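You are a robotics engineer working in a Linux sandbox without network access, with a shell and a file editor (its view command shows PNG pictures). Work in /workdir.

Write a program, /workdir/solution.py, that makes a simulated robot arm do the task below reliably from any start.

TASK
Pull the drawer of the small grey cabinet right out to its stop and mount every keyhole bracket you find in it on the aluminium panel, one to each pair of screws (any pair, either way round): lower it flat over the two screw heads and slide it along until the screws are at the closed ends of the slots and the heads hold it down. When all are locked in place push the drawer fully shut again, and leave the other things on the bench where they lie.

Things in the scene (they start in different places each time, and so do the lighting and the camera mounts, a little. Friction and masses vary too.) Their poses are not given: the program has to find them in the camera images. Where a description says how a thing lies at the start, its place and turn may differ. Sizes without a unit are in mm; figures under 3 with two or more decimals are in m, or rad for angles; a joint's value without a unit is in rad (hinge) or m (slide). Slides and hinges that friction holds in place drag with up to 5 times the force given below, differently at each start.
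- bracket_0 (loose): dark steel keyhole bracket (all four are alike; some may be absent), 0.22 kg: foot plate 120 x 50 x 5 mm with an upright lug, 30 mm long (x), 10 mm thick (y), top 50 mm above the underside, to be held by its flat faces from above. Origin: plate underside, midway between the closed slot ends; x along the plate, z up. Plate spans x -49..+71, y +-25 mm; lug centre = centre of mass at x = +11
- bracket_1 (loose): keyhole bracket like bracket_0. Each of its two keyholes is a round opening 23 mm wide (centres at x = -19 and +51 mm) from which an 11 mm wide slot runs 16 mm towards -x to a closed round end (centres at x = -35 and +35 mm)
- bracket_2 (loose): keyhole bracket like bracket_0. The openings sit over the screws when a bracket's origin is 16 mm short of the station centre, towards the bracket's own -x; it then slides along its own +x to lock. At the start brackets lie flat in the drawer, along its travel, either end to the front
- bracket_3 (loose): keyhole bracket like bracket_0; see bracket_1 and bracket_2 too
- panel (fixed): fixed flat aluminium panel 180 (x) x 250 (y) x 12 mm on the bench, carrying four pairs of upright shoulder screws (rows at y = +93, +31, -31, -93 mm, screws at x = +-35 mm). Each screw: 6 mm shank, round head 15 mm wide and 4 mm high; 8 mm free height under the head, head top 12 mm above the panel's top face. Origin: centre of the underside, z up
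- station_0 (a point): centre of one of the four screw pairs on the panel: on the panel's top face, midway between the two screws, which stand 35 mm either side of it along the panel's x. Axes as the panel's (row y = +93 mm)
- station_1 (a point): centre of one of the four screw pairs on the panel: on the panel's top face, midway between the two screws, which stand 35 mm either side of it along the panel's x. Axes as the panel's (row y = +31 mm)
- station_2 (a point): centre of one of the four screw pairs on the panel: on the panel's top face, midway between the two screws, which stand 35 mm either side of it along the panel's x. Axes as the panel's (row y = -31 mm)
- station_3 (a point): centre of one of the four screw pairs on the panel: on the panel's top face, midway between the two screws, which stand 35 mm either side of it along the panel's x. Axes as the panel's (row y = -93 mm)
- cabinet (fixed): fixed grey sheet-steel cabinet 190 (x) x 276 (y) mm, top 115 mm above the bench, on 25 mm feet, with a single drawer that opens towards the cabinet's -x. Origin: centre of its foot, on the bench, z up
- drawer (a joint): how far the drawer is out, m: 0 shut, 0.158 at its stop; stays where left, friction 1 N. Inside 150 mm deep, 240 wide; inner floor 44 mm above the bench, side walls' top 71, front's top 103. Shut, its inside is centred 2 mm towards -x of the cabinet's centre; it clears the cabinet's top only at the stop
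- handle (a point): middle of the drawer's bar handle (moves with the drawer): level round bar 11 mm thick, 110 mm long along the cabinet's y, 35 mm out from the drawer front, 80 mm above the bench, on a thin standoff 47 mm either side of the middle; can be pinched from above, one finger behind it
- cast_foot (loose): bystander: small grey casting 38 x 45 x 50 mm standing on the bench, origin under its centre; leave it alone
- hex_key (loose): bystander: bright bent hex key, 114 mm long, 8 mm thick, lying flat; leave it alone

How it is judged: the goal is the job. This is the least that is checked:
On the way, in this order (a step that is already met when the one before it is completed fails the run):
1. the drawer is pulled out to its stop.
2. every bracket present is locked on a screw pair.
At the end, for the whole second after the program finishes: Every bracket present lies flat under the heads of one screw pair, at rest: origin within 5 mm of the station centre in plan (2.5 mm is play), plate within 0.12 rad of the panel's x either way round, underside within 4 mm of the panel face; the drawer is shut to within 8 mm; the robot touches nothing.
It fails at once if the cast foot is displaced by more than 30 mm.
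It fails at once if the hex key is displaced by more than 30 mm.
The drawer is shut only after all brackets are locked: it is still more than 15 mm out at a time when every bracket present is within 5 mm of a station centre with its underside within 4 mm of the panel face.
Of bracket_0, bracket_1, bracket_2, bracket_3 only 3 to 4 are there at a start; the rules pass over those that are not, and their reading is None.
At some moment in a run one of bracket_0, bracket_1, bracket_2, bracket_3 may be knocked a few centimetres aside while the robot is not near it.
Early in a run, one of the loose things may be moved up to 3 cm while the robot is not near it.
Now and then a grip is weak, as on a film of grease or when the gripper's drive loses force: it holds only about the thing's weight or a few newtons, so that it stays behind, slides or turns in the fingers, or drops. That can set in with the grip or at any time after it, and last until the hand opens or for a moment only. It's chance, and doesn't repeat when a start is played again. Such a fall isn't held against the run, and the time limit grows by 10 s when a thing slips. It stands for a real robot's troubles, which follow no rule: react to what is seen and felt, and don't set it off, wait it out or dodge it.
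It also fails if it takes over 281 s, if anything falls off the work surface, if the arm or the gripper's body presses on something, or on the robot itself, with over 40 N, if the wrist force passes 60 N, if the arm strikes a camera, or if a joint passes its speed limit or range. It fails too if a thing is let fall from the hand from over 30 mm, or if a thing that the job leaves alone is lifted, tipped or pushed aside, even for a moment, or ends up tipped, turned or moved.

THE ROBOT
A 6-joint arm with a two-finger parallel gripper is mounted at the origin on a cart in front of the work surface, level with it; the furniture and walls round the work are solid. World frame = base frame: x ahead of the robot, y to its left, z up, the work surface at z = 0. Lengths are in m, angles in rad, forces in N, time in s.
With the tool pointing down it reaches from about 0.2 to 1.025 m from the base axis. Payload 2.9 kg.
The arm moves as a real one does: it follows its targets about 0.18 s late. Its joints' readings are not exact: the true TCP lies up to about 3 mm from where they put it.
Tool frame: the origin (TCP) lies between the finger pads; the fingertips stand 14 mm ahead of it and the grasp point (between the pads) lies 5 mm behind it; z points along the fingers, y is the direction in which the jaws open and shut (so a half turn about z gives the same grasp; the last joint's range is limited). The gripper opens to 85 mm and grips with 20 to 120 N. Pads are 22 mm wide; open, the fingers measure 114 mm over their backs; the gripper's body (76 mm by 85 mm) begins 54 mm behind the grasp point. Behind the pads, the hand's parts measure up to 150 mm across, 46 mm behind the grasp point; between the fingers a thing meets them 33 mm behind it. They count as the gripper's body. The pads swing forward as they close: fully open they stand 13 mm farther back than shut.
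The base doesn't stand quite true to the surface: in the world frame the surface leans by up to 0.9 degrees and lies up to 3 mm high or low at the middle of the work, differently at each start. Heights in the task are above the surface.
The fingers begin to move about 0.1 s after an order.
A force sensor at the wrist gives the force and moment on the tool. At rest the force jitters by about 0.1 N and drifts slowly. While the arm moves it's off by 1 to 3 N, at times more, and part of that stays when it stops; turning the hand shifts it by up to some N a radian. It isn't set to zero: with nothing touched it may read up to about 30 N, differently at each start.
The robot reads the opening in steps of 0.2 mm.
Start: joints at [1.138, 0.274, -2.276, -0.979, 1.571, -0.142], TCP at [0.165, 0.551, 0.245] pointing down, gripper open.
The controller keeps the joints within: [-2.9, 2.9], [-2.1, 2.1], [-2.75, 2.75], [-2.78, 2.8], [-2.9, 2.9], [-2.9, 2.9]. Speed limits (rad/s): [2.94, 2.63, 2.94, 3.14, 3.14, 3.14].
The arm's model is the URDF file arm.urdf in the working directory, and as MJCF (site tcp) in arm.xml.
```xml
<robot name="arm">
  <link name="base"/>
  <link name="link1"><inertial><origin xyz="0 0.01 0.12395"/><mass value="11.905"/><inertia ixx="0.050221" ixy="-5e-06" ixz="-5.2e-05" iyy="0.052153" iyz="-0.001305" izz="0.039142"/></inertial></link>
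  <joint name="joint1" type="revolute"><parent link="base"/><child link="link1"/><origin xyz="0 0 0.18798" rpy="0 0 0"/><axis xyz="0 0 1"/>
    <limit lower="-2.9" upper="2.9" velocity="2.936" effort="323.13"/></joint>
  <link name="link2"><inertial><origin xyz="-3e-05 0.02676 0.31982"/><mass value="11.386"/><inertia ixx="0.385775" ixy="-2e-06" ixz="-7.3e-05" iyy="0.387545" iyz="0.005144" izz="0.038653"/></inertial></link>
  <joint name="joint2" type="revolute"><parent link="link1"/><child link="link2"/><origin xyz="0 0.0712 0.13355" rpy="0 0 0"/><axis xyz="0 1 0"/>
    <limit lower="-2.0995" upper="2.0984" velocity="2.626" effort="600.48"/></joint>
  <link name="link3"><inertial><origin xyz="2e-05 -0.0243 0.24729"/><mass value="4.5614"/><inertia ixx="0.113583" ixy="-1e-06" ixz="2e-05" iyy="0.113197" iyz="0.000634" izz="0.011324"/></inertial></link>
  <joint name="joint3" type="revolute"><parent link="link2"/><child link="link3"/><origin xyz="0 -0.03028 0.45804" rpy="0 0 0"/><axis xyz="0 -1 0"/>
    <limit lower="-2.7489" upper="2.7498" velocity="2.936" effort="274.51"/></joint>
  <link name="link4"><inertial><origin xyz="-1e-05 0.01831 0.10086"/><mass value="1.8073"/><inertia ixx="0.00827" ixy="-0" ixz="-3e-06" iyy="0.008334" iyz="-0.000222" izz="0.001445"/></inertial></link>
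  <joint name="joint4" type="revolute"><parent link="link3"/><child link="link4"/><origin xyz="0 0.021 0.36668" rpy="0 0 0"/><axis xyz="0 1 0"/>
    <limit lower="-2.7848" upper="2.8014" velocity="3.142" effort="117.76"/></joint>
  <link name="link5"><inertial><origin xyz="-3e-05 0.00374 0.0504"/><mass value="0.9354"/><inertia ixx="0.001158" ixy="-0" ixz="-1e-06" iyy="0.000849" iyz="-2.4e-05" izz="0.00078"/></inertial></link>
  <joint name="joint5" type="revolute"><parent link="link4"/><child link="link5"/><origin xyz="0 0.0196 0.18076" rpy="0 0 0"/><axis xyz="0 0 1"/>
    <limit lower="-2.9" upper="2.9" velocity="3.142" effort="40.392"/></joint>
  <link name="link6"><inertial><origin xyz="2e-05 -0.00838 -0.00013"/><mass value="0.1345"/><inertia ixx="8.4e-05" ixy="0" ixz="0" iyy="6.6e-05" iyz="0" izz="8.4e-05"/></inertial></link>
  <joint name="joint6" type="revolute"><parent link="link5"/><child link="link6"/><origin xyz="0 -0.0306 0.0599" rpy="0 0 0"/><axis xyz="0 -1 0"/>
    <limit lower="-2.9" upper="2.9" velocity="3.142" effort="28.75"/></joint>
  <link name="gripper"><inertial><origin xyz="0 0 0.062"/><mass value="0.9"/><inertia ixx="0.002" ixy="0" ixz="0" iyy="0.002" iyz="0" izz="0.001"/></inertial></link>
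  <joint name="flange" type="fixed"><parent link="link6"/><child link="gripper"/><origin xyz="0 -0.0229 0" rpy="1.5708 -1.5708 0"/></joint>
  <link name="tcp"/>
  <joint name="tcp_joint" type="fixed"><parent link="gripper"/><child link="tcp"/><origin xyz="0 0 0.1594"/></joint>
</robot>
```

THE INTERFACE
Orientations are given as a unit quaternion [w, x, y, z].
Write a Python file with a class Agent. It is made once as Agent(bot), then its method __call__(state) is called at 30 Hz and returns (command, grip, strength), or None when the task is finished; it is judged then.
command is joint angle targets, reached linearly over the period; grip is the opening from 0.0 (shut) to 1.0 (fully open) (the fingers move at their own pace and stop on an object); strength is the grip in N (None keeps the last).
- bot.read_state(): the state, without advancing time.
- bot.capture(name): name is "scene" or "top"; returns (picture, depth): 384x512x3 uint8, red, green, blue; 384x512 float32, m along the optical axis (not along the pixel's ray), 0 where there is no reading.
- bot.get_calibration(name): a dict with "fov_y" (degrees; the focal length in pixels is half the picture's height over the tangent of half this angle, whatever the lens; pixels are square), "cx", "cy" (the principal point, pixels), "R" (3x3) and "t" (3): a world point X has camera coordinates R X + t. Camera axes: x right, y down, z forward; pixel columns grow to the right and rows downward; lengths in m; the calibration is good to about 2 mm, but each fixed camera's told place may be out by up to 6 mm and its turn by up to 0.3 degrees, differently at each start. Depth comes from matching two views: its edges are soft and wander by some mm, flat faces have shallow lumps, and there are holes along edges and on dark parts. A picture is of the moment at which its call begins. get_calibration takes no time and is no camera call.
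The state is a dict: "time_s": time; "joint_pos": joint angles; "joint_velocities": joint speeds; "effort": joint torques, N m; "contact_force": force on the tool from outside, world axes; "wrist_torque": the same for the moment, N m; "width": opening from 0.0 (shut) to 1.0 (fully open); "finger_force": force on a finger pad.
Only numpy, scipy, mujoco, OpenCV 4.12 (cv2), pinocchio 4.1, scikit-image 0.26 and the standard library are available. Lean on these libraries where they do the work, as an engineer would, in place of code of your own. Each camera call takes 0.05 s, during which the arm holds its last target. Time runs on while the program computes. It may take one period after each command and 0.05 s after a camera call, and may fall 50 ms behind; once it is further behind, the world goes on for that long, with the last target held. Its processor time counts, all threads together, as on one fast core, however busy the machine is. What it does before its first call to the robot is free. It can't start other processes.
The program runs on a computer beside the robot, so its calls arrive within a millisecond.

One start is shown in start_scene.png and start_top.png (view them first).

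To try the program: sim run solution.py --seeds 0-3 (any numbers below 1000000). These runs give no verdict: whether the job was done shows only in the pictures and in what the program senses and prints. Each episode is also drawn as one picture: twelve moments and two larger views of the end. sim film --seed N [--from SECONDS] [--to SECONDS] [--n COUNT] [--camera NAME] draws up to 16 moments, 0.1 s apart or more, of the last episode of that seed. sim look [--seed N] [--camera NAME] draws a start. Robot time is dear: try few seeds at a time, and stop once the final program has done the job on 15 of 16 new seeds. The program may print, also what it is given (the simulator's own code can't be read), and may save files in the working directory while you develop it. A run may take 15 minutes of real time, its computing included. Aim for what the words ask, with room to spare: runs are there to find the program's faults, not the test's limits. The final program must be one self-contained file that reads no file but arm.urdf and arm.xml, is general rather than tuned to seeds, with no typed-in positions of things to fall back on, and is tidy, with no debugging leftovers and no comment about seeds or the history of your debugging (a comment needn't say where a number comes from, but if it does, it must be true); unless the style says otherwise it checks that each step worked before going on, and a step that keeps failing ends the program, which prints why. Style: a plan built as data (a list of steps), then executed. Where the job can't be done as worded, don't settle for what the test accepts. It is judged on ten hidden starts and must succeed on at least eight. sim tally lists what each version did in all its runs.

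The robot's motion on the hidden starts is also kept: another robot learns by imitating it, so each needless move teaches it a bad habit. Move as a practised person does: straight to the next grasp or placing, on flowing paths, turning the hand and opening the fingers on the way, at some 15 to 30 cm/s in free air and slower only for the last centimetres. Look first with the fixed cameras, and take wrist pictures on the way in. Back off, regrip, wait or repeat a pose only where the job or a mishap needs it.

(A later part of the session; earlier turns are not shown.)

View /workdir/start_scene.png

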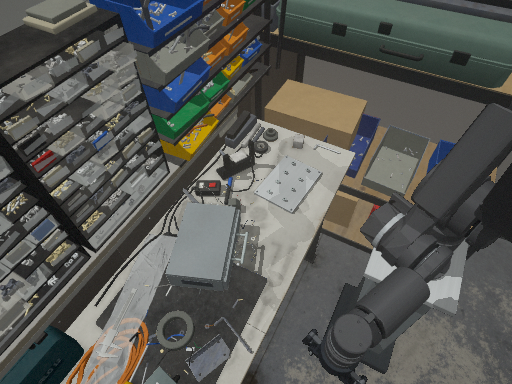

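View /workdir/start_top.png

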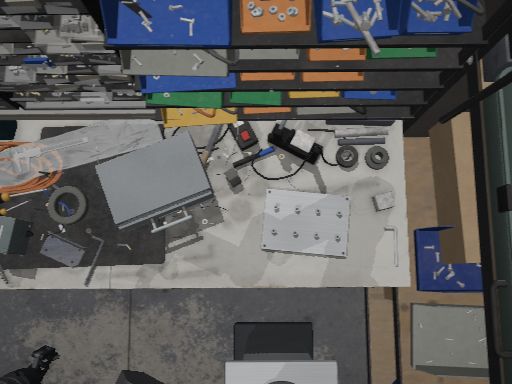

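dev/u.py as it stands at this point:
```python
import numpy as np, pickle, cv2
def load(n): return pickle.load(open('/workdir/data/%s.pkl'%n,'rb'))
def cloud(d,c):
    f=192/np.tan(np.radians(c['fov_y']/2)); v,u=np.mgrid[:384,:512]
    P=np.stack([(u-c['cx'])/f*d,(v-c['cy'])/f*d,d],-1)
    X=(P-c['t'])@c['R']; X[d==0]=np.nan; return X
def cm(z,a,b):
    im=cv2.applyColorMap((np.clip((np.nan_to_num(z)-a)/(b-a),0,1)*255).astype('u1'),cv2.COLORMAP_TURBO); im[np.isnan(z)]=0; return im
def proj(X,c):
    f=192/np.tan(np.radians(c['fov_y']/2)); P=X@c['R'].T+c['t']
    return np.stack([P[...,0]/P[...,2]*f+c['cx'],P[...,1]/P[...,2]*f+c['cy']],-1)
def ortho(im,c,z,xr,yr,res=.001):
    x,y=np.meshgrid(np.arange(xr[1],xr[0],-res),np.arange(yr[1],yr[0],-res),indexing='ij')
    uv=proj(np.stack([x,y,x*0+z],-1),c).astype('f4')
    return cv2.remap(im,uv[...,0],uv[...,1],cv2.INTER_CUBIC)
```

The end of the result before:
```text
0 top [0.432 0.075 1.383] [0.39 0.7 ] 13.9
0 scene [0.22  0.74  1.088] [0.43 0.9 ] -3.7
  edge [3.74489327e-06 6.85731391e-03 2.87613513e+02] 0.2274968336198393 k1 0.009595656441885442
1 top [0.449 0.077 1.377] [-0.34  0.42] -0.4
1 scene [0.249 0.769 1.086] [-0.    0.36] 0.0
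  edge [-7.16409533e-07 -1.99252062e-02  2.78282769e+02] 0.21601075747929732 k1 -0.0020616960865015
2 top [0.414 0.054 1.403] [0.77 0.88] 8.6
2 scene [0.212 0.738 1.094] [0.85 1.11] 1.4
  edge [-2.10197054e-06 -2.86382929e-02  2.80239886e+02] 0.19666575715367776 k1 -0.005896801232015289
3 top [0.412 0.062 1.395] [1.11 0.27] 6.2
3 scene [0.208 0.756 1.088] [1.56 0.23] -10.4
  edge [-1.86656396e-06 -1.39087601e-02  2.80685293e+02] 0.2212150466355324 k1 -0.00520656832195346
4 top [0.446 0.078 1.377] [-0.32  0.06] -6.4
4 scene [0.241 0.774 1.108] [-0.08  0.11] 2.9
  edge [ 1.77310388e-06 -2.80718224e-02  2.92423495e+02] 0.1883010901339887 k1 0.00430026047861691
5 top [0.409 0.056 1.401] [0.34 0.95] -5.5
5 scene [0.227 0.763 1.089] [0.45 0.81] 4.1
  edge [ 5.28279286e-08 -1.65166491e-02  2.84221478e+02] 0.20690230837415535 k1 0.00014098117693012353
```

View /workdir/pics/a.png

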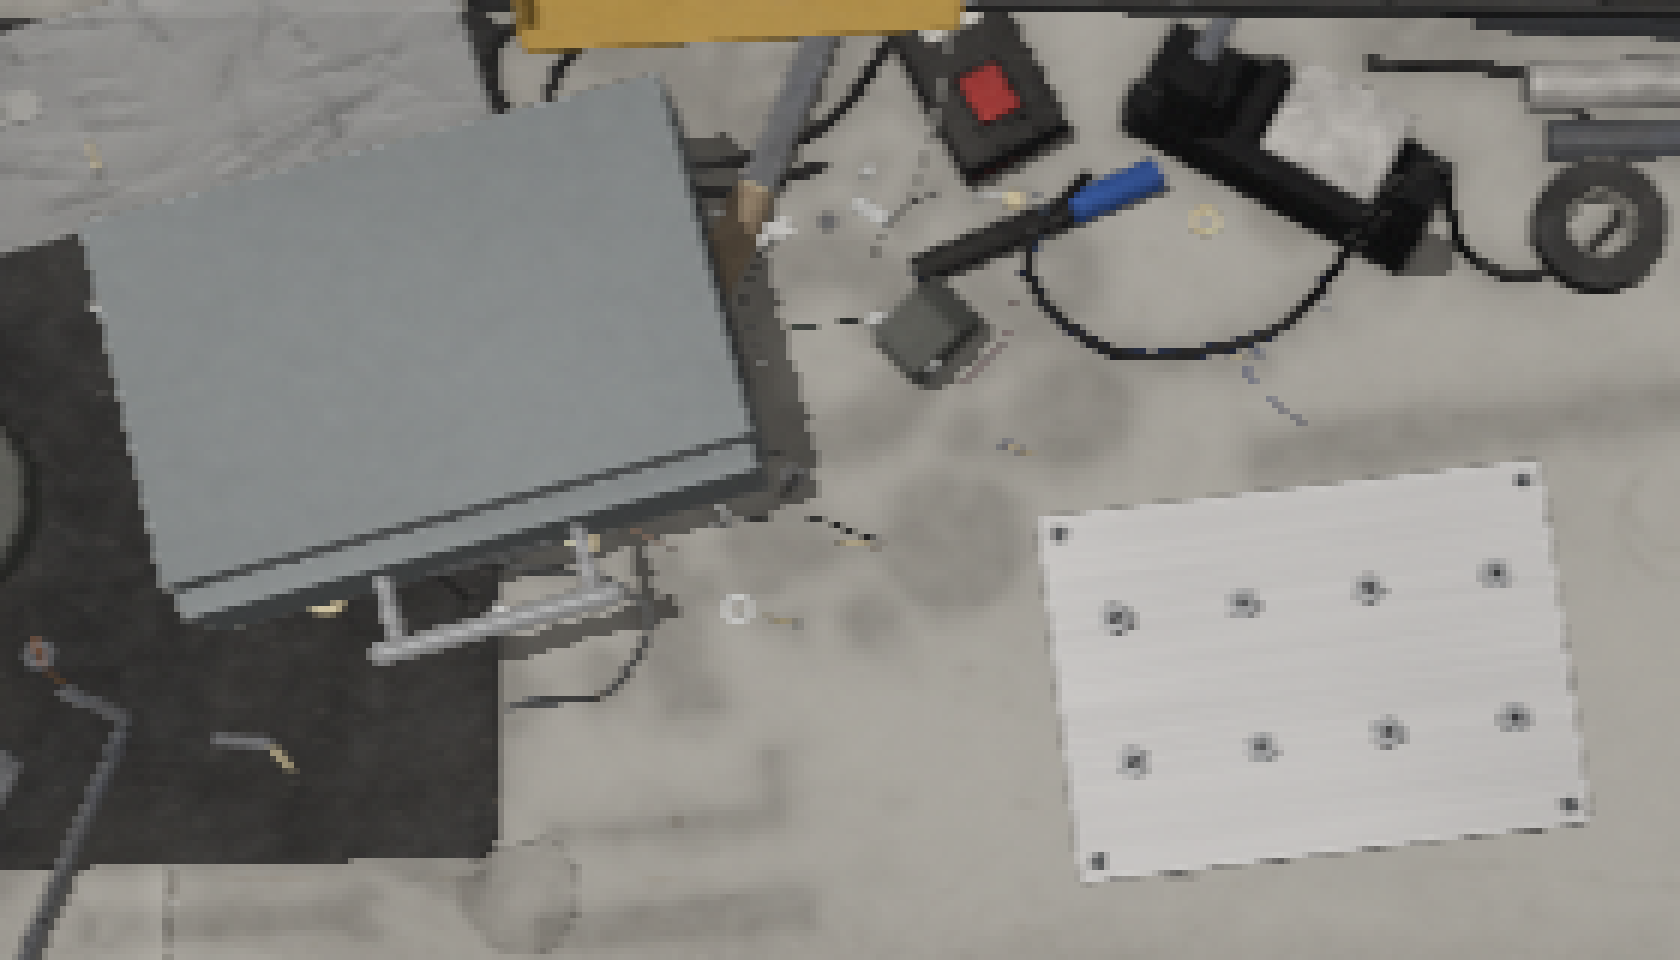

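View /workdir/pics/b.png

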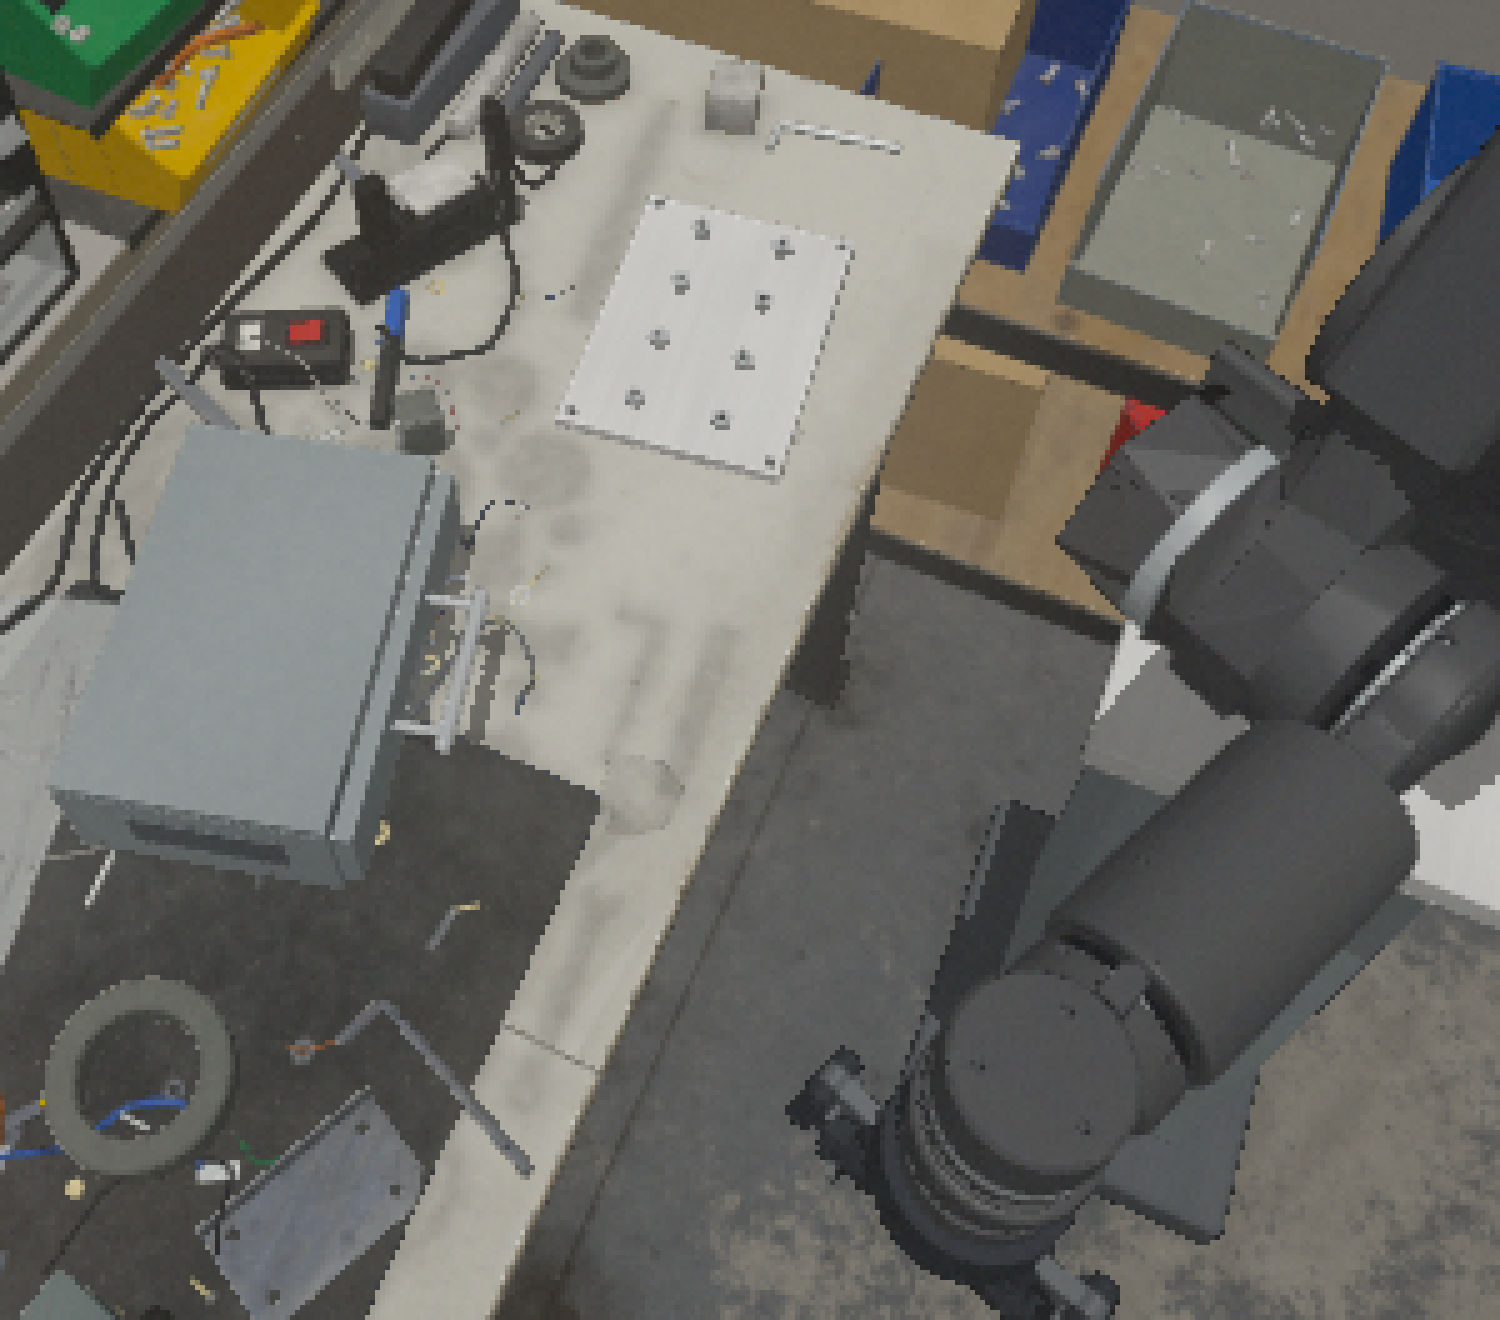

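```bash
cd /workdir; cat > dev/p1.py <<'E'
import cv2
import mujoco
import numpy as np
from scipy import ndimage, optimize
from scipy.spatial.transform import Rotation

cv2.setNumThreads(1)
CABINET_SIZE = np.array([0.190, 0.276])
CABINET_TOP = 0.115
PANEL_TOP = 0.012
HEAD_TOP = 0.024
ROWS = (0.093, 0.031, -0.031, -0.093)
SCREWS = np.array([(x, y) for y in ROWS for x in (-0.035, 0.035)])

def turn(yaw):
    c, s = np.cos(yaw), np.sin(yaw)
    return np.array([[c, -s], [s, c]])

def place(pose, points):
    return np.asarray(points) @ turn(pose[2]).T + pose[:2]

def wrap(angle, period=2*np.pi):
    return (angle + period / 2) % period - period / 2

class Camera:
    def __init__(self, cal):
        self.f = 192 / np.tan(np.radians(cal["fov_y"]) / 2)
        self.c = np.array([cal["cx"], cal["cy"]])
        self.R, self.t = np.array(cal["R"]), np.array(cal["t"])
        v, u = np.mgrid[:384, :512]
        self.rays = np.dstack([(u - self.c[0]) / self.f, (v - self.c[1]) / self.f, np.ones(u.shape)])
        self.depth_scale = 1.0
    def project(self, xy, z):
        p = xy @ self.R[:, :2].T + np.multiply.outer(z, self.R[:, 2]) + self.t
        return p[..., :2] / p[..., 2:] * self.f + self.c
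    def cloud(self, depth, step=1):
        d = depth[::step, ::step]
        return (self.rays[::step, ::step][d > 0] * (d[d > 0, None] * self.depth_scale) - self.t) @ self.R
    def sample(self, image, xy, z):
        uv = self.project(xy, z)
        return ndimage.map_coordinates(image, [uv[..., 1], uv[..., 0]], order=1, mode="nearest")
    def plan_view(self, image, xy, z):
        return cv2.remap(image, self.project(xy, z).astype(np.float32), None, cv2.INTER_CUBIC)

def grid(x, y, step):
    return np.stack(np.meshgrid(np.arange(x[0], x[1] + step / 2, step), np.arange(y[0], y[1] + step / 2, step), indexing="ij"), -1)

def fit_bench(points):
    reach = np.hypot(points[:, 0], points[:, 1])
    points = points[(points[:, 0] > 0.25) & (reach < 1.0) & (abs(points[:, 2]) < 0.04)]
    a = np.c_[points[:, :2], np.ones(len(points))]
    keep = np.ones(len(points), bool)
    for band in (0.012, 0.008, 0.006, 0.005, 0.005, 0.005,.005,.005):
        plane = np.linalg.lstsq(a[keep], points[keep, 2], rcond=None)[0]
        keep = abs(a @ plane - points[:, 2]) < band
    return plane, points[keep]

def refine(score, pose, steps):
    simplex = np.vstack([np.zeros(len(steps)), np.eye(len(steps))])
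    best = optimize.minimize(lambda d: -score(pose + d * steps), simplex[0], method="Nelder-Mead",
                             options=dict(initial_simplex=simplex, xatol=0.03, fatol=np.inf))
    return pose + best.x * steps, -best.fun

def find_panel(cam, grey, lo, hi):
    spots = cv2.GaussianBlur(grey, (0, 0), 3.0) - cv2.GaussianBlur(grey, (0, 0), 1.2)
    step = 0.003
    xy = grid((lo[0], hi[0]), (lo[1], hi[1]), step)
    view = np.pad(cam.plan_view(spots, xy, HEAD_TOP), 40)
    n, m = xy.shape[:2]
    best = (-np.inf, None)
    between=np.array([(0,y) for y in ROWS]+[(x,y) for x in(-.035,.035) for y in(-.062,0,.062)])
    for yaw in np.arange(-np.pi / 2, np.pi / 2, 0.04):
        sh=lambda P:[view[i:i + n, j:j + m] for i, j in np.rint(P @ turn(yaw).T / step).astype(int) + 40]
        score = np.min(sh(SCREWS), 0)-np.max(np.abs(sh(between)),0)
        k = np.unravel_index(score.argmax(), score.shape)
        if score[k] > best[0]:
            best = (score[k], np.r_[xy[k], yaw])
    return best
E
cat > dev/v3.py <<'E'
from u import *
from p1 import *
np.set_printoptions(precision=4,suppress=True,linewidth=200)
ims=[];pi=[]
for s in range(6):
    d=load('s%d'%s); cams={};pl={};G={};D={}
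    for n in('top','scene'):
        cams[n]=c=Camera(d[n+'_cal']); D[n]=cv2.medianBlur(d[n][0][1],5); G[n]=d[n][0][0].astype('f4').mean(-1)
        pl[n]=fit_bench(c.cloud(D[n],2))
    mid=pl['top'][1].mean(0); sl=(pl['top'][0]+pl['scene'][0])[:2]/2
    Rb=Rotation.from_rotvec([sl[1],-sl[0],0]).as_matrix(); o=np.array([0,0,-sl@mid[:2]])
    for n,c in cams.items():
        c.t=c.t+c.R@o; c.R=c.R@Rb; h=(-c.t@c.R)[2]; c.depth_scale=h/(h-pl[n][0]@[*mid[:2],1])
    c=cams['top']; lo,hi=pl['top'][1].min(0),pl['top'][1].max(0)
    sc,p=find_panel(c,G['top'],lo,hi); print(s,mid,'panel',sc,p)
    for n in cams:
      g=G[n]
      for a,b in((.5,1.2),(1.2,3)):
        sp=cv2.GaussianBlur(g,(0,0),b)-cv2.GaussianBlur(g,(0,0),a)
        q,v=refine(lambda q:cams[n].sample(sp,place(q,SCREWS),HEAD_TOP).mean(),p,np.array([.002,.002,.02])); print('   ',n,a,q,v)
      C=np.array([(x,y) for x in(-.08,.08) for y in(-.115,.115)])
      sp=cv2.GaussianBlur(g,(0,0),1.5)-cv2.GaussianBlur(g,(0,0),.7)
      q,v=refine(lambda q:cams[n].sample(sp,place(q,C*q[3]),.013).mean(),np.r_[q,1],np.array([.002,.002,.02,.01])); print('    corner',q,v)
      if n=='top': pi.append(c.plan_view(d['top'][0][0],place(q,grid((-.1,.1),(-.14,.14),.0005)),HEAD_TOP)[::-1,::-1,::-1])
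    X=c.cloud(D['top']); X=X[(abs(X[:,2]-.115)<.02)&(X[:,0]>lo[0])&(X[:,0]<hi[0])]
    ij=((X[:,:2]-X[:,:2].min(0))/.005).astype(int); M=np.zeros(ij.max(0)+1,bool); M[ij[:,0],ij[:,1]]=1
    L,n=ndimage.label(ndimage.binary_opening(M,iterations=2)); l=L[ij[:,0],ij[:,1]]; k=np.bincount(l)[1:].argmax()+1
    (cx,cy),(w,h),a=cv2.minAreaRect(X[l==k,:2].astype('f4')); a=wrap(np.radians(a)+(np.pi/2 if w>h else 0),np.pi); print('  cab',cx,cy,w,h,a,np.median(X[l==k,2]))
    ims.append(c.plan_view(d['top'][0][0],place([cx,cy,a],grid((-.16,.12),(-.16,.16),.0005)),.115)[::-1,::-1,::-1])
cv2.imwrite('/workdir/pics/a.png',np.vstack([np.hstack(ims[:3]),np.hstack(ims[3:])]))
cv2.imwrite('/workdir/pics/b.png',np.vstack([np.hstack(pi[:3]),np.hstack(pi[3:])]))
E
python3 dev/v3.py
```

View /workdir/pics/a.png

View /workdir/pics/b.png

```text
0 [0.5586 0.1785 0.0148] panel 28.732773 [ 0.5271 -0.0604  0.1092]
    top 0.5 [ 0.5272 -0.0615  0.1131] 37.75961685180664
    top 1.2 [ 0.5267 -0.0616  0.1179] 35.127952575683594
    corner [ 0.5269 -0.0608  0.1278  1.0002] 38.04318618774414
    scene 0.5 [ 0.5349 -0.0582 -0.0732] 7.3455491065979
    scene 1.2 [ 0.5144 -0.0573  0.1167] 29.484233856201172
    corner [ 0.5151 -0.0635  0.1169  1.0015] 24.672283172607422
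  cab 0.6717284917831421 0.36364907026290894 0.19070309400558472 0.28855931758880615 0.284691354607739 0.11112657565360308
1 [0.5486 0.1889 0.0005] panel 23.929487 [ 0.5483 -0.0402 -0.0108]
    top 0.5 [ 0.5502 -0.0398 -0.012 ] 33.635292053222656
    top 1.2 [ 0.5489 -0.0388 -0.0026] 28.58615493774414
    corner [ 0.55   -0.0404 -0.0005  1.    ] 29.55902862548828
    scene 0.5 [ 0.5515 -0.0313 -0.0031] 25.59642791748047
    scene 1.2 [ 0.5533 -0.0354  0.0012] 34.29682922363281
    corner [ 0.5482 -0.0314  0.0055  1.0309] 15.23994255065918
  cab 0.6568442583084106 0.40370306372642517 0.19924943149089813 0.2873026430606842 0.4023772421266676 0.11025135737536684
2 [0.5531 0.1858 0.0097] panel 23.977598 [ 0.5897 -0.0914 -0.2108]
    top 0.5 [ 0.591  -0.0881 -0.2216] 36.635292053222656
    top 1.2 [ 0.5881 -0.0913 -0.2216] 27.630126953125
    corner [ 0.5896 -0.0889 -0.221   1.0023] 32.72551727294922
    scene 0.5 [ 0.6013 -0.1048 -0.2038] 2.891090154647827
    scene 1.2 [ 0.5784 -0.0745 -0.2159] 25.92041015625
    corner [ 0.5807 -0.0781 -0.217   0.9867] 21.221967697143555
  cab 0.6640625596046448 0.36274346709251404 0.1889449805021286 0.28514379262924194 0.19860184276226933 0.11117196002608956
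3 [0.5576 0.1686 0.0068] panel 23.45164 [ 0.5438 -0.0599 -0.1708]
    top 0.5 [ 0.5442 -0.0607 -0.1518] 38.50048828125
    top 1.2 [ 0.5442 -0.0606 -0.1526] 31.302490234375
    corner [ 0.5436 -0.0606 -0.1455  0.9935] 38.72540283203125
    scene 0.5 [ 0.5469 -0.0552 -0.1464] 43.221160888671875
    scene 1.2 [ 0.5442 -0.0489 -0.144 ] 37.156639099121094
    corner [ 0.5456 -0.0546 -0.1527  1.0028] 26.239885330200195
  cab 0.6499666571617126 0.3500942587852478 0.19940640032291412 0.28842124342918396 0.3108461930943798 0.11060905879203195
4 [ 0.5433  0.1701 -0.0063] panel 18.196665 [ 0.5387 -0.0254 -0.1708]
    top 0.5 [ 0.5397 -0.0243 -0.1421] 36.49261474609375
    top 1.2 [ 0.5397 -0.0244 -0.1424] 23.908143997192383
    corner [ 0.5395 -0.0245 -0.1583  0.9959] 31.001340866088867
    scene 0.5 [ 0.5417 -0.0214 -0.121 ] 33.730712890625
    scene 1.2 [ 0.544  -0.0246 -0.1331] 32.69578552246094
    corner [ 0.5462 -0.0309 -0.1308  1.0092] 23.189041137695312
  cab 0.6759968996047974 0.37487611174583435 0.19404318928718567 0.28275948762893677 0.20118148046266104 0.11023445077565518
5 [ 0.5434  0.1918 -0.0039] panel 16.9993 [ 0.5728 -0.0996 -0.2108]
    top 0.5 [ 0.5745 -0.1012 -0.2163] 33.46895217895508
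    top 1.2 [ 0.5741 -0.1002 -0.2214] 18.778316497802734
    corner [ 0.5739 -0.1011 -0.2249  0.9961] 33.94428634643555
    scene 0.5 [ 0.5766 -0.0938 -0.2164] 45.16252517700195
    scene 1.2 [ 0.5793 -0.0951 -0.2088] 39.468223571777344
    corner [ 0.5758 -0.09   -0.2225  1.031 ] 20.95598602294922
  cab 0.6728314757347107 0.38972872495651245 0.19066351652145386 0.28980499505996704 0.26328152016956263 0.11006593781368183
```

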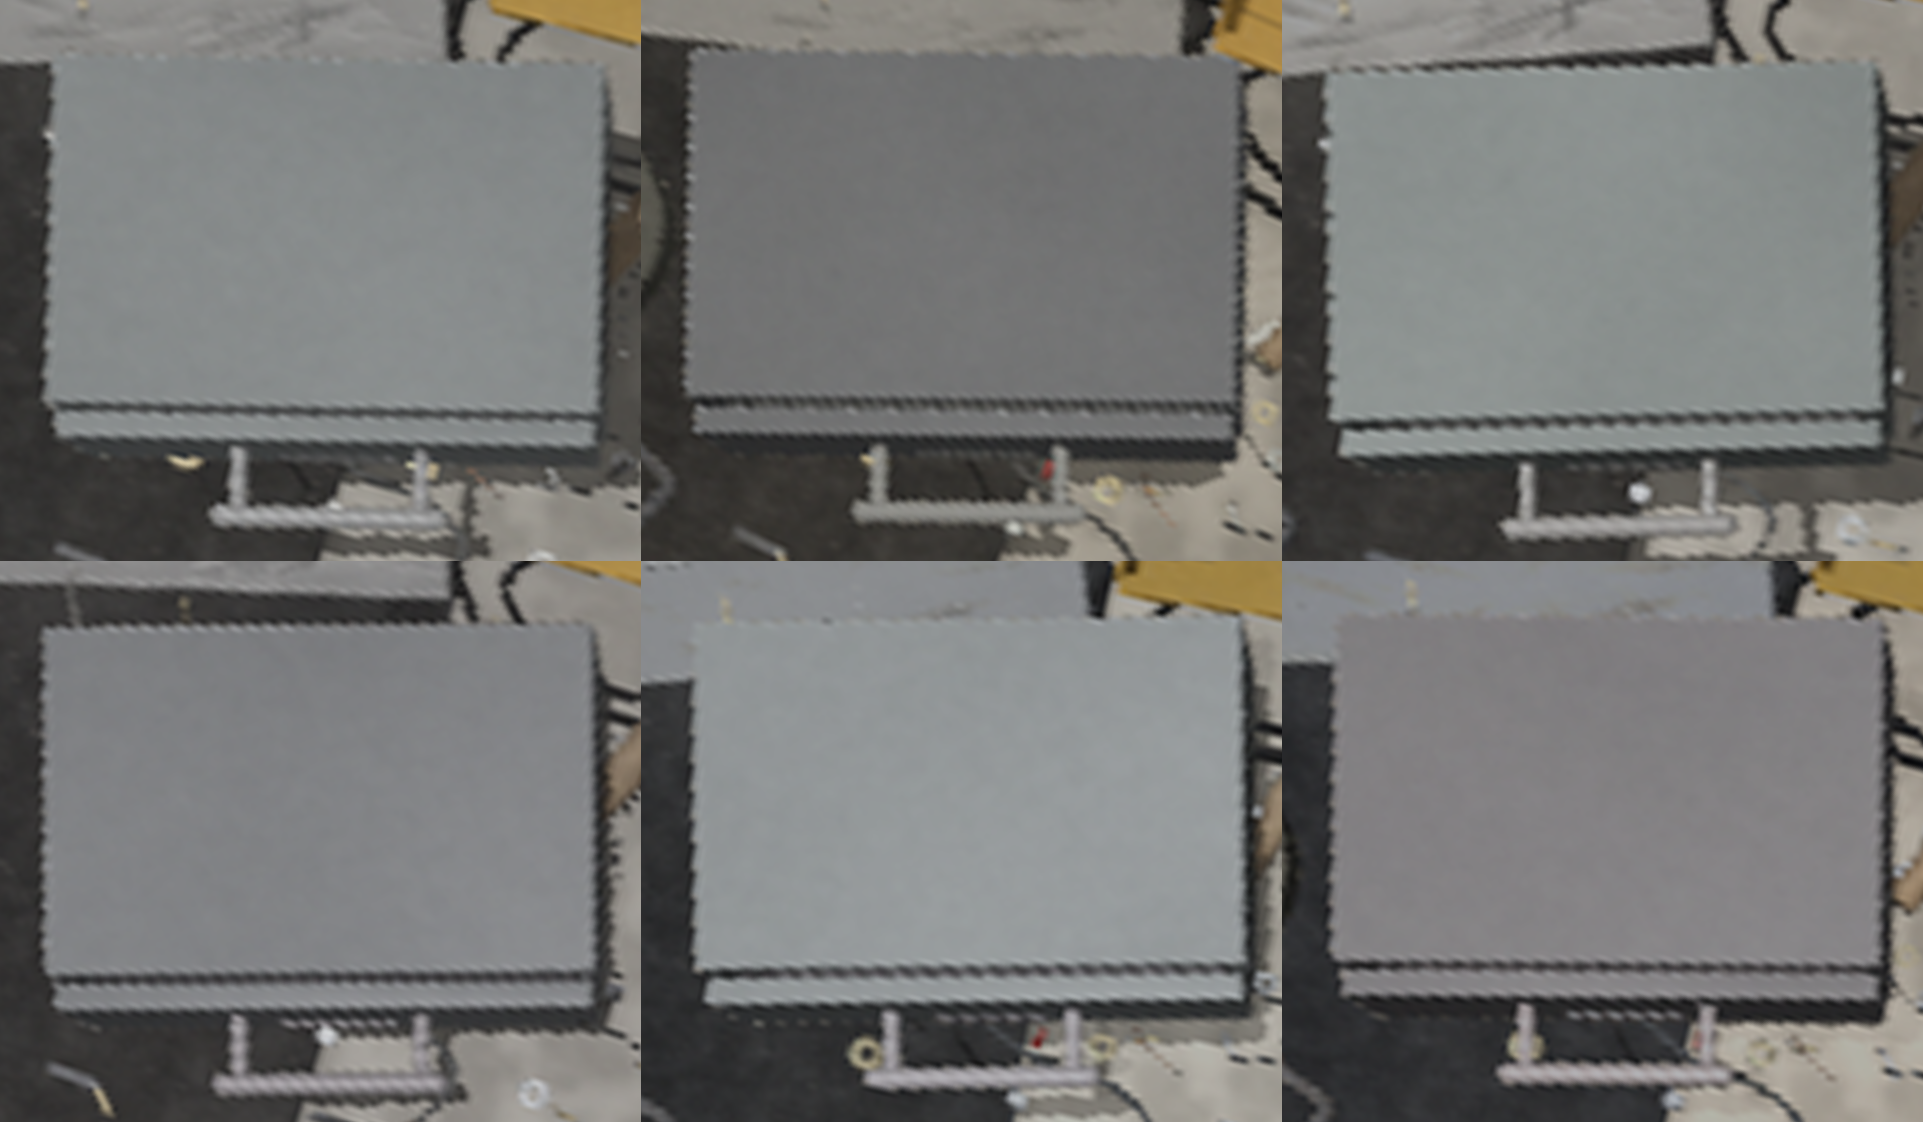

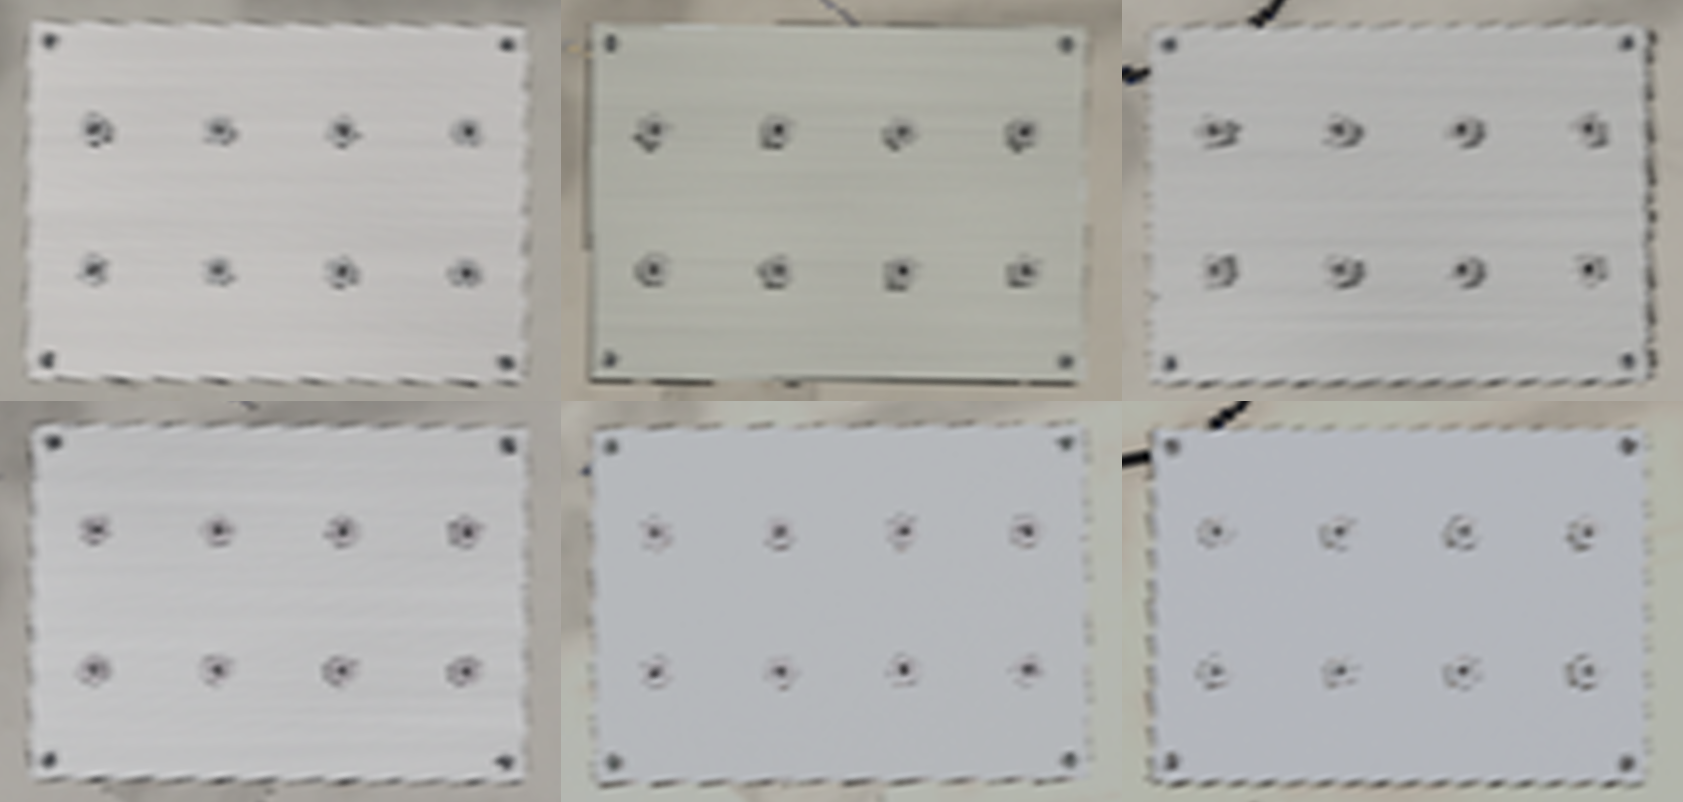

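```bash
cd /workdir; cat > dev/p2.py <<'E'

BOLTS=np.array([(x,y) for x in(-.08,.08) for y in(-.115,.115)])
def refine_panel(cam,g,p,span):
    sp=cv2.GaussianBlur(g,(0,0),1.5)-cv2.GaussianBlur(g,(0,0),.6)
    P=np.vstack([SCREWS,BOLTS]); Z=np.r_[[HEAD_TOP]*8,[.013]*4]
    sh=grid((-span,span),(-span,span),.001).reshape(-1,1,2)
    k=cam.sample(sp,place(p,P)+sh,Z).mean(1).argmax(); p=p+np.r_[sh[k,0],0]
    co=ndimage.spline_filter(sp,3)
    def sc(q):
        uv=cam.project(place(q,P),Z); return ndimage.map_coordinates(co,uv.T[::-1],prefilter=False).mean()
    return refine(sc,p,np.array([.001,.001,.01]))
def line(a,b,n): return np.linspace(a,b,n)
def find_cabinet(c,g,D,lo,hi):
    X=c.cloud(D); X=X[(abs(X[:,2]-.115)<.02)&(X[:,0]>lo[0])&(X[:,0]<hi[0])]
    ij=((X[:,:2]-X[:,:2].min(0))/.005).astype(int); M=np.zeros(ij.max(0)+1,bool); M[ij[:,0],ij[:,1]]=1
    L,n=ndimage.label(ndimage.binary_opening(M,iterations=2)); l=L[ij[:,0],ij[:,1]]; k=np.bincount(l)[1:].argmax()+1
    (cx,cy),(w,h),a=cv2.minAreaRect(X[l==k,:2].astype('f4')); a=wrap(np.radians(a)+(np.pi/2 if w>h else 0),np.pi)
    P=np.vstack([line((-.095,-.125),(-.095,.125),80),line((-.07,.138),(.085,.138),40),line((-.07,-.138),(.085,-.138),40)])
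    N=np.repeat([(1,0),(0,-1),(0,1)],(80,40,40),0); Z=np.repeat([.103,.115],80)
    p=np.array([cx,cy,a])
    for w in(.006,.002):
        p,v=refine(lambda q:(c.sample(g,place(q,P+w*N),Z)-c.sample(g,place(q,P-w*N),Z)).mean(),p,np.array([.002,.002,.015]))
    return p,v
DT=1/30
class Agent:
    def __init__(s,bot):
        s.bot=bot; s.m=mujoco.MjModel.from_xml_path('/workdir/arm.xml'); s.d=mujoco.MjData(s.m); s.g=None; s.log=[]; s.pics={}; s.tag=''
        s.grip=1.; s.strength=40
    def fk(s,q):
        s.d.qpos[:]=q; mujoco.mj_kinematics(s.m,s.d); mujoco.mj_comPos(s.m,s.d); return s.d.site_xpos[0].copy(),s.d.site_xmat[0].reshape(3,3).copy()
    def pose_of(s,q):
        p,R=s.fk(q); R=s.Rb.T@R; return np.r_[s.Rb.T@(p-s.o),np.arctan2(R[1,0],R[0,0])]
    def ik(s,pose,q):
        p=s.Rb@pose[:3]+s.o; R=s.Rb@Rotation.from_euler('xz',[np.pi,pose[3]]).as_matrix(); J=np.zeros((6,6)); q=q.copy()
        for _ in range(30):
            a,b=s.fk(q); e=np.r_[p-a,Rotation.from_matrix(R@b.T).as_rotvec()]
            if abs(e).max()<1e-6: break
            mujoco.mj_jacSite(s.m,s.d,J[:3],J[3:],0); q+=np.clip(np.linalg.solve(J,e),-.3,.3)
        return q
    def __call__(s,st):
        s.st=st
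        if s.g is None: s.g=s.run(); s.q=st['joint_pos'].copy()
        else:
            s.at=s.pose_of(st['joint_pos']); s.F=st['contact_force']
            s.log.append((s.tag,np.r_[st['time_s'],s.cmd,s.at,s.F,st['wrist_torque'],st['width'],st['finger_force'],s.grip]))
        try: next(s.g)
        except StopIteration:
            import pickle; pickle.dump(dict(log=s.log,pics=s.pics,cal=s.cal,cab=s.cab,panel=s.panel),open('/workdir/data/exp.pkl','wb')); return None
        s.q=s.ik(s.cmd,s.q); return s.q,s.grip,s.strength
    def snap(s,k): s.pics[k]={n:s.bot.capture(n) for n in('top','scene')}
    def survey(s):
        s.snap('start'); s.cal={n:s.bot.get_calibration(n) for n in('top','scene')}
        cams=s.cams={};pl={};G={};D={}
        for n in('top','scene'):
            cams[n]=c=Camera(s.cal[n]); D[n]=cv2.medianBlur(s.pics['start'][n][1],5); G[n]=s.pics['start'][n][0].astype('f4').mean(-1); pl[n]=fit_bench(c.cloud(D[n],2))
        mid=pl['top'][1].mean(0); sl=(pl['top'][0]+pl['scene'][0])[:2]/2
        s.Rb=Rotation.from_rotvec([sl[1],-sl[0],0]).as_matrix(); s.o=np.array([0,0,-sl@mid[:2]])
        for n,c in cams.items():
            c.t=c.t+c.R@s.o; c.R=c.R@s.Rb; h=(-c.t@c.R)[2]; c.depth_scale=h/(h-pl[n][0]@[*mid[:2],1])
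        c=cams['top']; lo,hi=pl['top'][1].min(0),pl['top'][1].max(0)
        p=find_panel(c,G['top'],lo,hi)[1]; a,v=refine_panel(c,G['top'],p,.005); b,w=refine_panel(cams['scene'],G['scene'],a,.022)
        sh=(b-a)[:2]*.4; c.t=c.t-c.R[:,:2]@sh; s.panel=a+np.r_[sh,0]; e=cams['scene']; e.t=e.t-e.R[:,:2]@(s.panel-b)[:2]
        s.cab,u=find_cabinet(c,G['top'],D['top'],lo,hi); print('panel',a,v,b-a,w,'cab',s.cab,u)
    def path(s,wps,acc=.8):
        P=[s.cmd]+[np.array(w[0],float) for w in wps]; W=np.array([1,1,1,.15]); pts=[P[0]]; lim=[0]
        for i,(_,v,r) in enumerate(wps,1):
            a=P[i]-P[i-1]; la=np.linalg.norm(a*W)
            if i<len(wps):
                b=P[i+1]-P[i]; lb=np.linalg.norm(b*W); r=min(r,la/2,lb/2)
            else: r=0
            e=P[i]-a/la*r; n=int(np.linalg.norm((e-pts[-1])*W)/.001)+3; pts+=list(np.linspace(pts[-1],e,n)[1:]); lim+=[v]*(n-1)
            if r>0:
                t=np.linspace(0,1,30)[1:,None]; pts+=list((1-t)**2*e+2*t*(1-t)*P[i]+t*t*(P[i]+b/lb*r)); lim+=[min(max(v,wps[i][1]),np.sqrt(acc*r))]*29
        pts=np.array(pts); v=np.array(lim,float); v[-1]=0; ds=np.linalg.norm(np.diff(pts,axis=0)*W,axis=1)
        for i in range(len(ds)): v[i+1]=min(v[i+1],np.sqrt(v[i]**2+2*acc*ds[i]))
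        for i in range(len(ds))[::-1]: v[i]=min(v[i],np.sqrt(v[i+1]**2+2*acc*ds[i]))
        T=np.r_[0,np.cumsum(2*ds/(v[1:]+v[:-1]+1e-9))]; t=np.arange(DT,T[-1]+DT,DT)
        return np.stack([np.interp(t,T,p) for p in pts.T],1)
    def move(s,wps,stop=None):
        for p in s.path(wps):
            s.cmd=p; yield
            if stop and stop():
                s.cmd=np.r_[s.at[:3],s.cmd[3]]; print('stop',s.tag,s.at); return True
    def wait(s,t):
        for _ in range(int(t*30)): yield
    def open_drawer(s):
        s.survey(); s.cmd=s.pose_of(s.q); print(s.cmd); yield
        cab=s.cab; u=turn(cab[2])[:,0]; h=place(cab,(-.130,0)); yaw=s.cmd[3]+wrap(cab[2]+np.pi/2-s.cmd[3],np.pi)
        s.grip=.026/.085; s.tag='reach'; F0=s.F.copy()
        r=yield from s.move([([*h,.17,yaw],.28,.05),([*h,.115,yaw],.15,0),([*h,.082,yaw],.04,0)],lambda:s.at[2]<.13 and s.F[2]-F0[2]>8)
        yield from s.wait(.4); print(s.q)
        if r: return
        s.tag='close'; F0=s.F.copy(); s.strength=25
        for w in np.linspace(.026,0,30): s.grip=w/.085; yield
        yield from s.wait(.5)
        s.tag='pull'
        yield from s.move([([*(h-u*.145),.082,yaw],.12,0),([*(h-u*.17),.082,yaw],.012,0)],lambda:(s.F-F0)@u>12)
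        yield from s.wait(.6); s.snap('open'); print('travel',(h-s.at[:2])@u)
        s.tag='release'; s.grip=.026/.085; yield from s.wait(.6)
    def run(s):
        yield from s.open_drawer()
        s.tag='away'; yaw=s.cmd[3]+wrap(s.panel[2]-s.cmd[3],np.pi)
        yield from s.move([([*s.cmd[:2],.18,s.cmd[3]],.15,.04),([*s.panel[:2],.18,yaw],.25,0)]); yield from s.wait(.5); s.snap('away'); print(s.q)
E
cat dev/p1.py dev/p2.py > dev/e1.py
cat > dev/t.py <<'E'
from u import *
import e1,time
np.set_printoptions(precision=4,suppress=True,linewidth=200)
class B:
    def __init__(s,d): s.d=d
    def capture(s,n): return s.d[n][0]
    def get_calibration(s,n): return s.d[n+'_cal']
for i in range(6):
    t=time.time(); e1.Agent(B(load('s%d'%i))).survey(); print(time.time()-t)
E
python3 dev/t.py; python3 -c "import matplotlib"
```

```text
panel [ 0.5268 -0.061   0.1204] 46.96278409225737 [-0.0106 -0.002  -0.0001] 35.47381727596779 cab [0.6646 0.3599 0.2649] 64.05085754394531
0.13935446739196777
panel [ 0.55   -0.04   -0.0033] 38.93621920545111 [ 0.0071 -0.0033  0.0008] 34.45705190878487 cab [0.659  0.4022 0.3891] 51.209495544433594
0.11391067504882812
panel [ 0.5903 -0.0882 -0.2165] 42.004023434125806 [-0.008   0.0105 -0.0002] 33.001927865523875 cab [0.6524 0.3646 0.2162] 75.02660369873047
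0.10574078559875488
panel [ 0.5439 -0.0609 -0.153 ] 46.63155705490097 [0.0028 0.0056 0.0028] 44.34825659650773 cab [0.6442 0.3512 0.3185] 68.059326171875
0.10718178749084473
panel [ 0.5396 -0.0248 -0.1501] 43.87985558451491 [ 0.0063 -0.0062  0.0128] 36.47739862175521 cab [0.6758 0.3684 0.2116] 82.2979736328125
0.1063070297241211
panel [ 0.5741 -0.1011 -0.2254] 38.8932007156384 [ 0.0074 -0.003   0.0096] 40.29372559239933 cab [0.6756 0.3861 0.2548] 68.80621337890625
0.12297606468200684
Traceback (most recent call last):
  File "<string>", line 1, in <module>
    import matplotlib
ModuleNotFoundError: No module named 'matplotlib'
```

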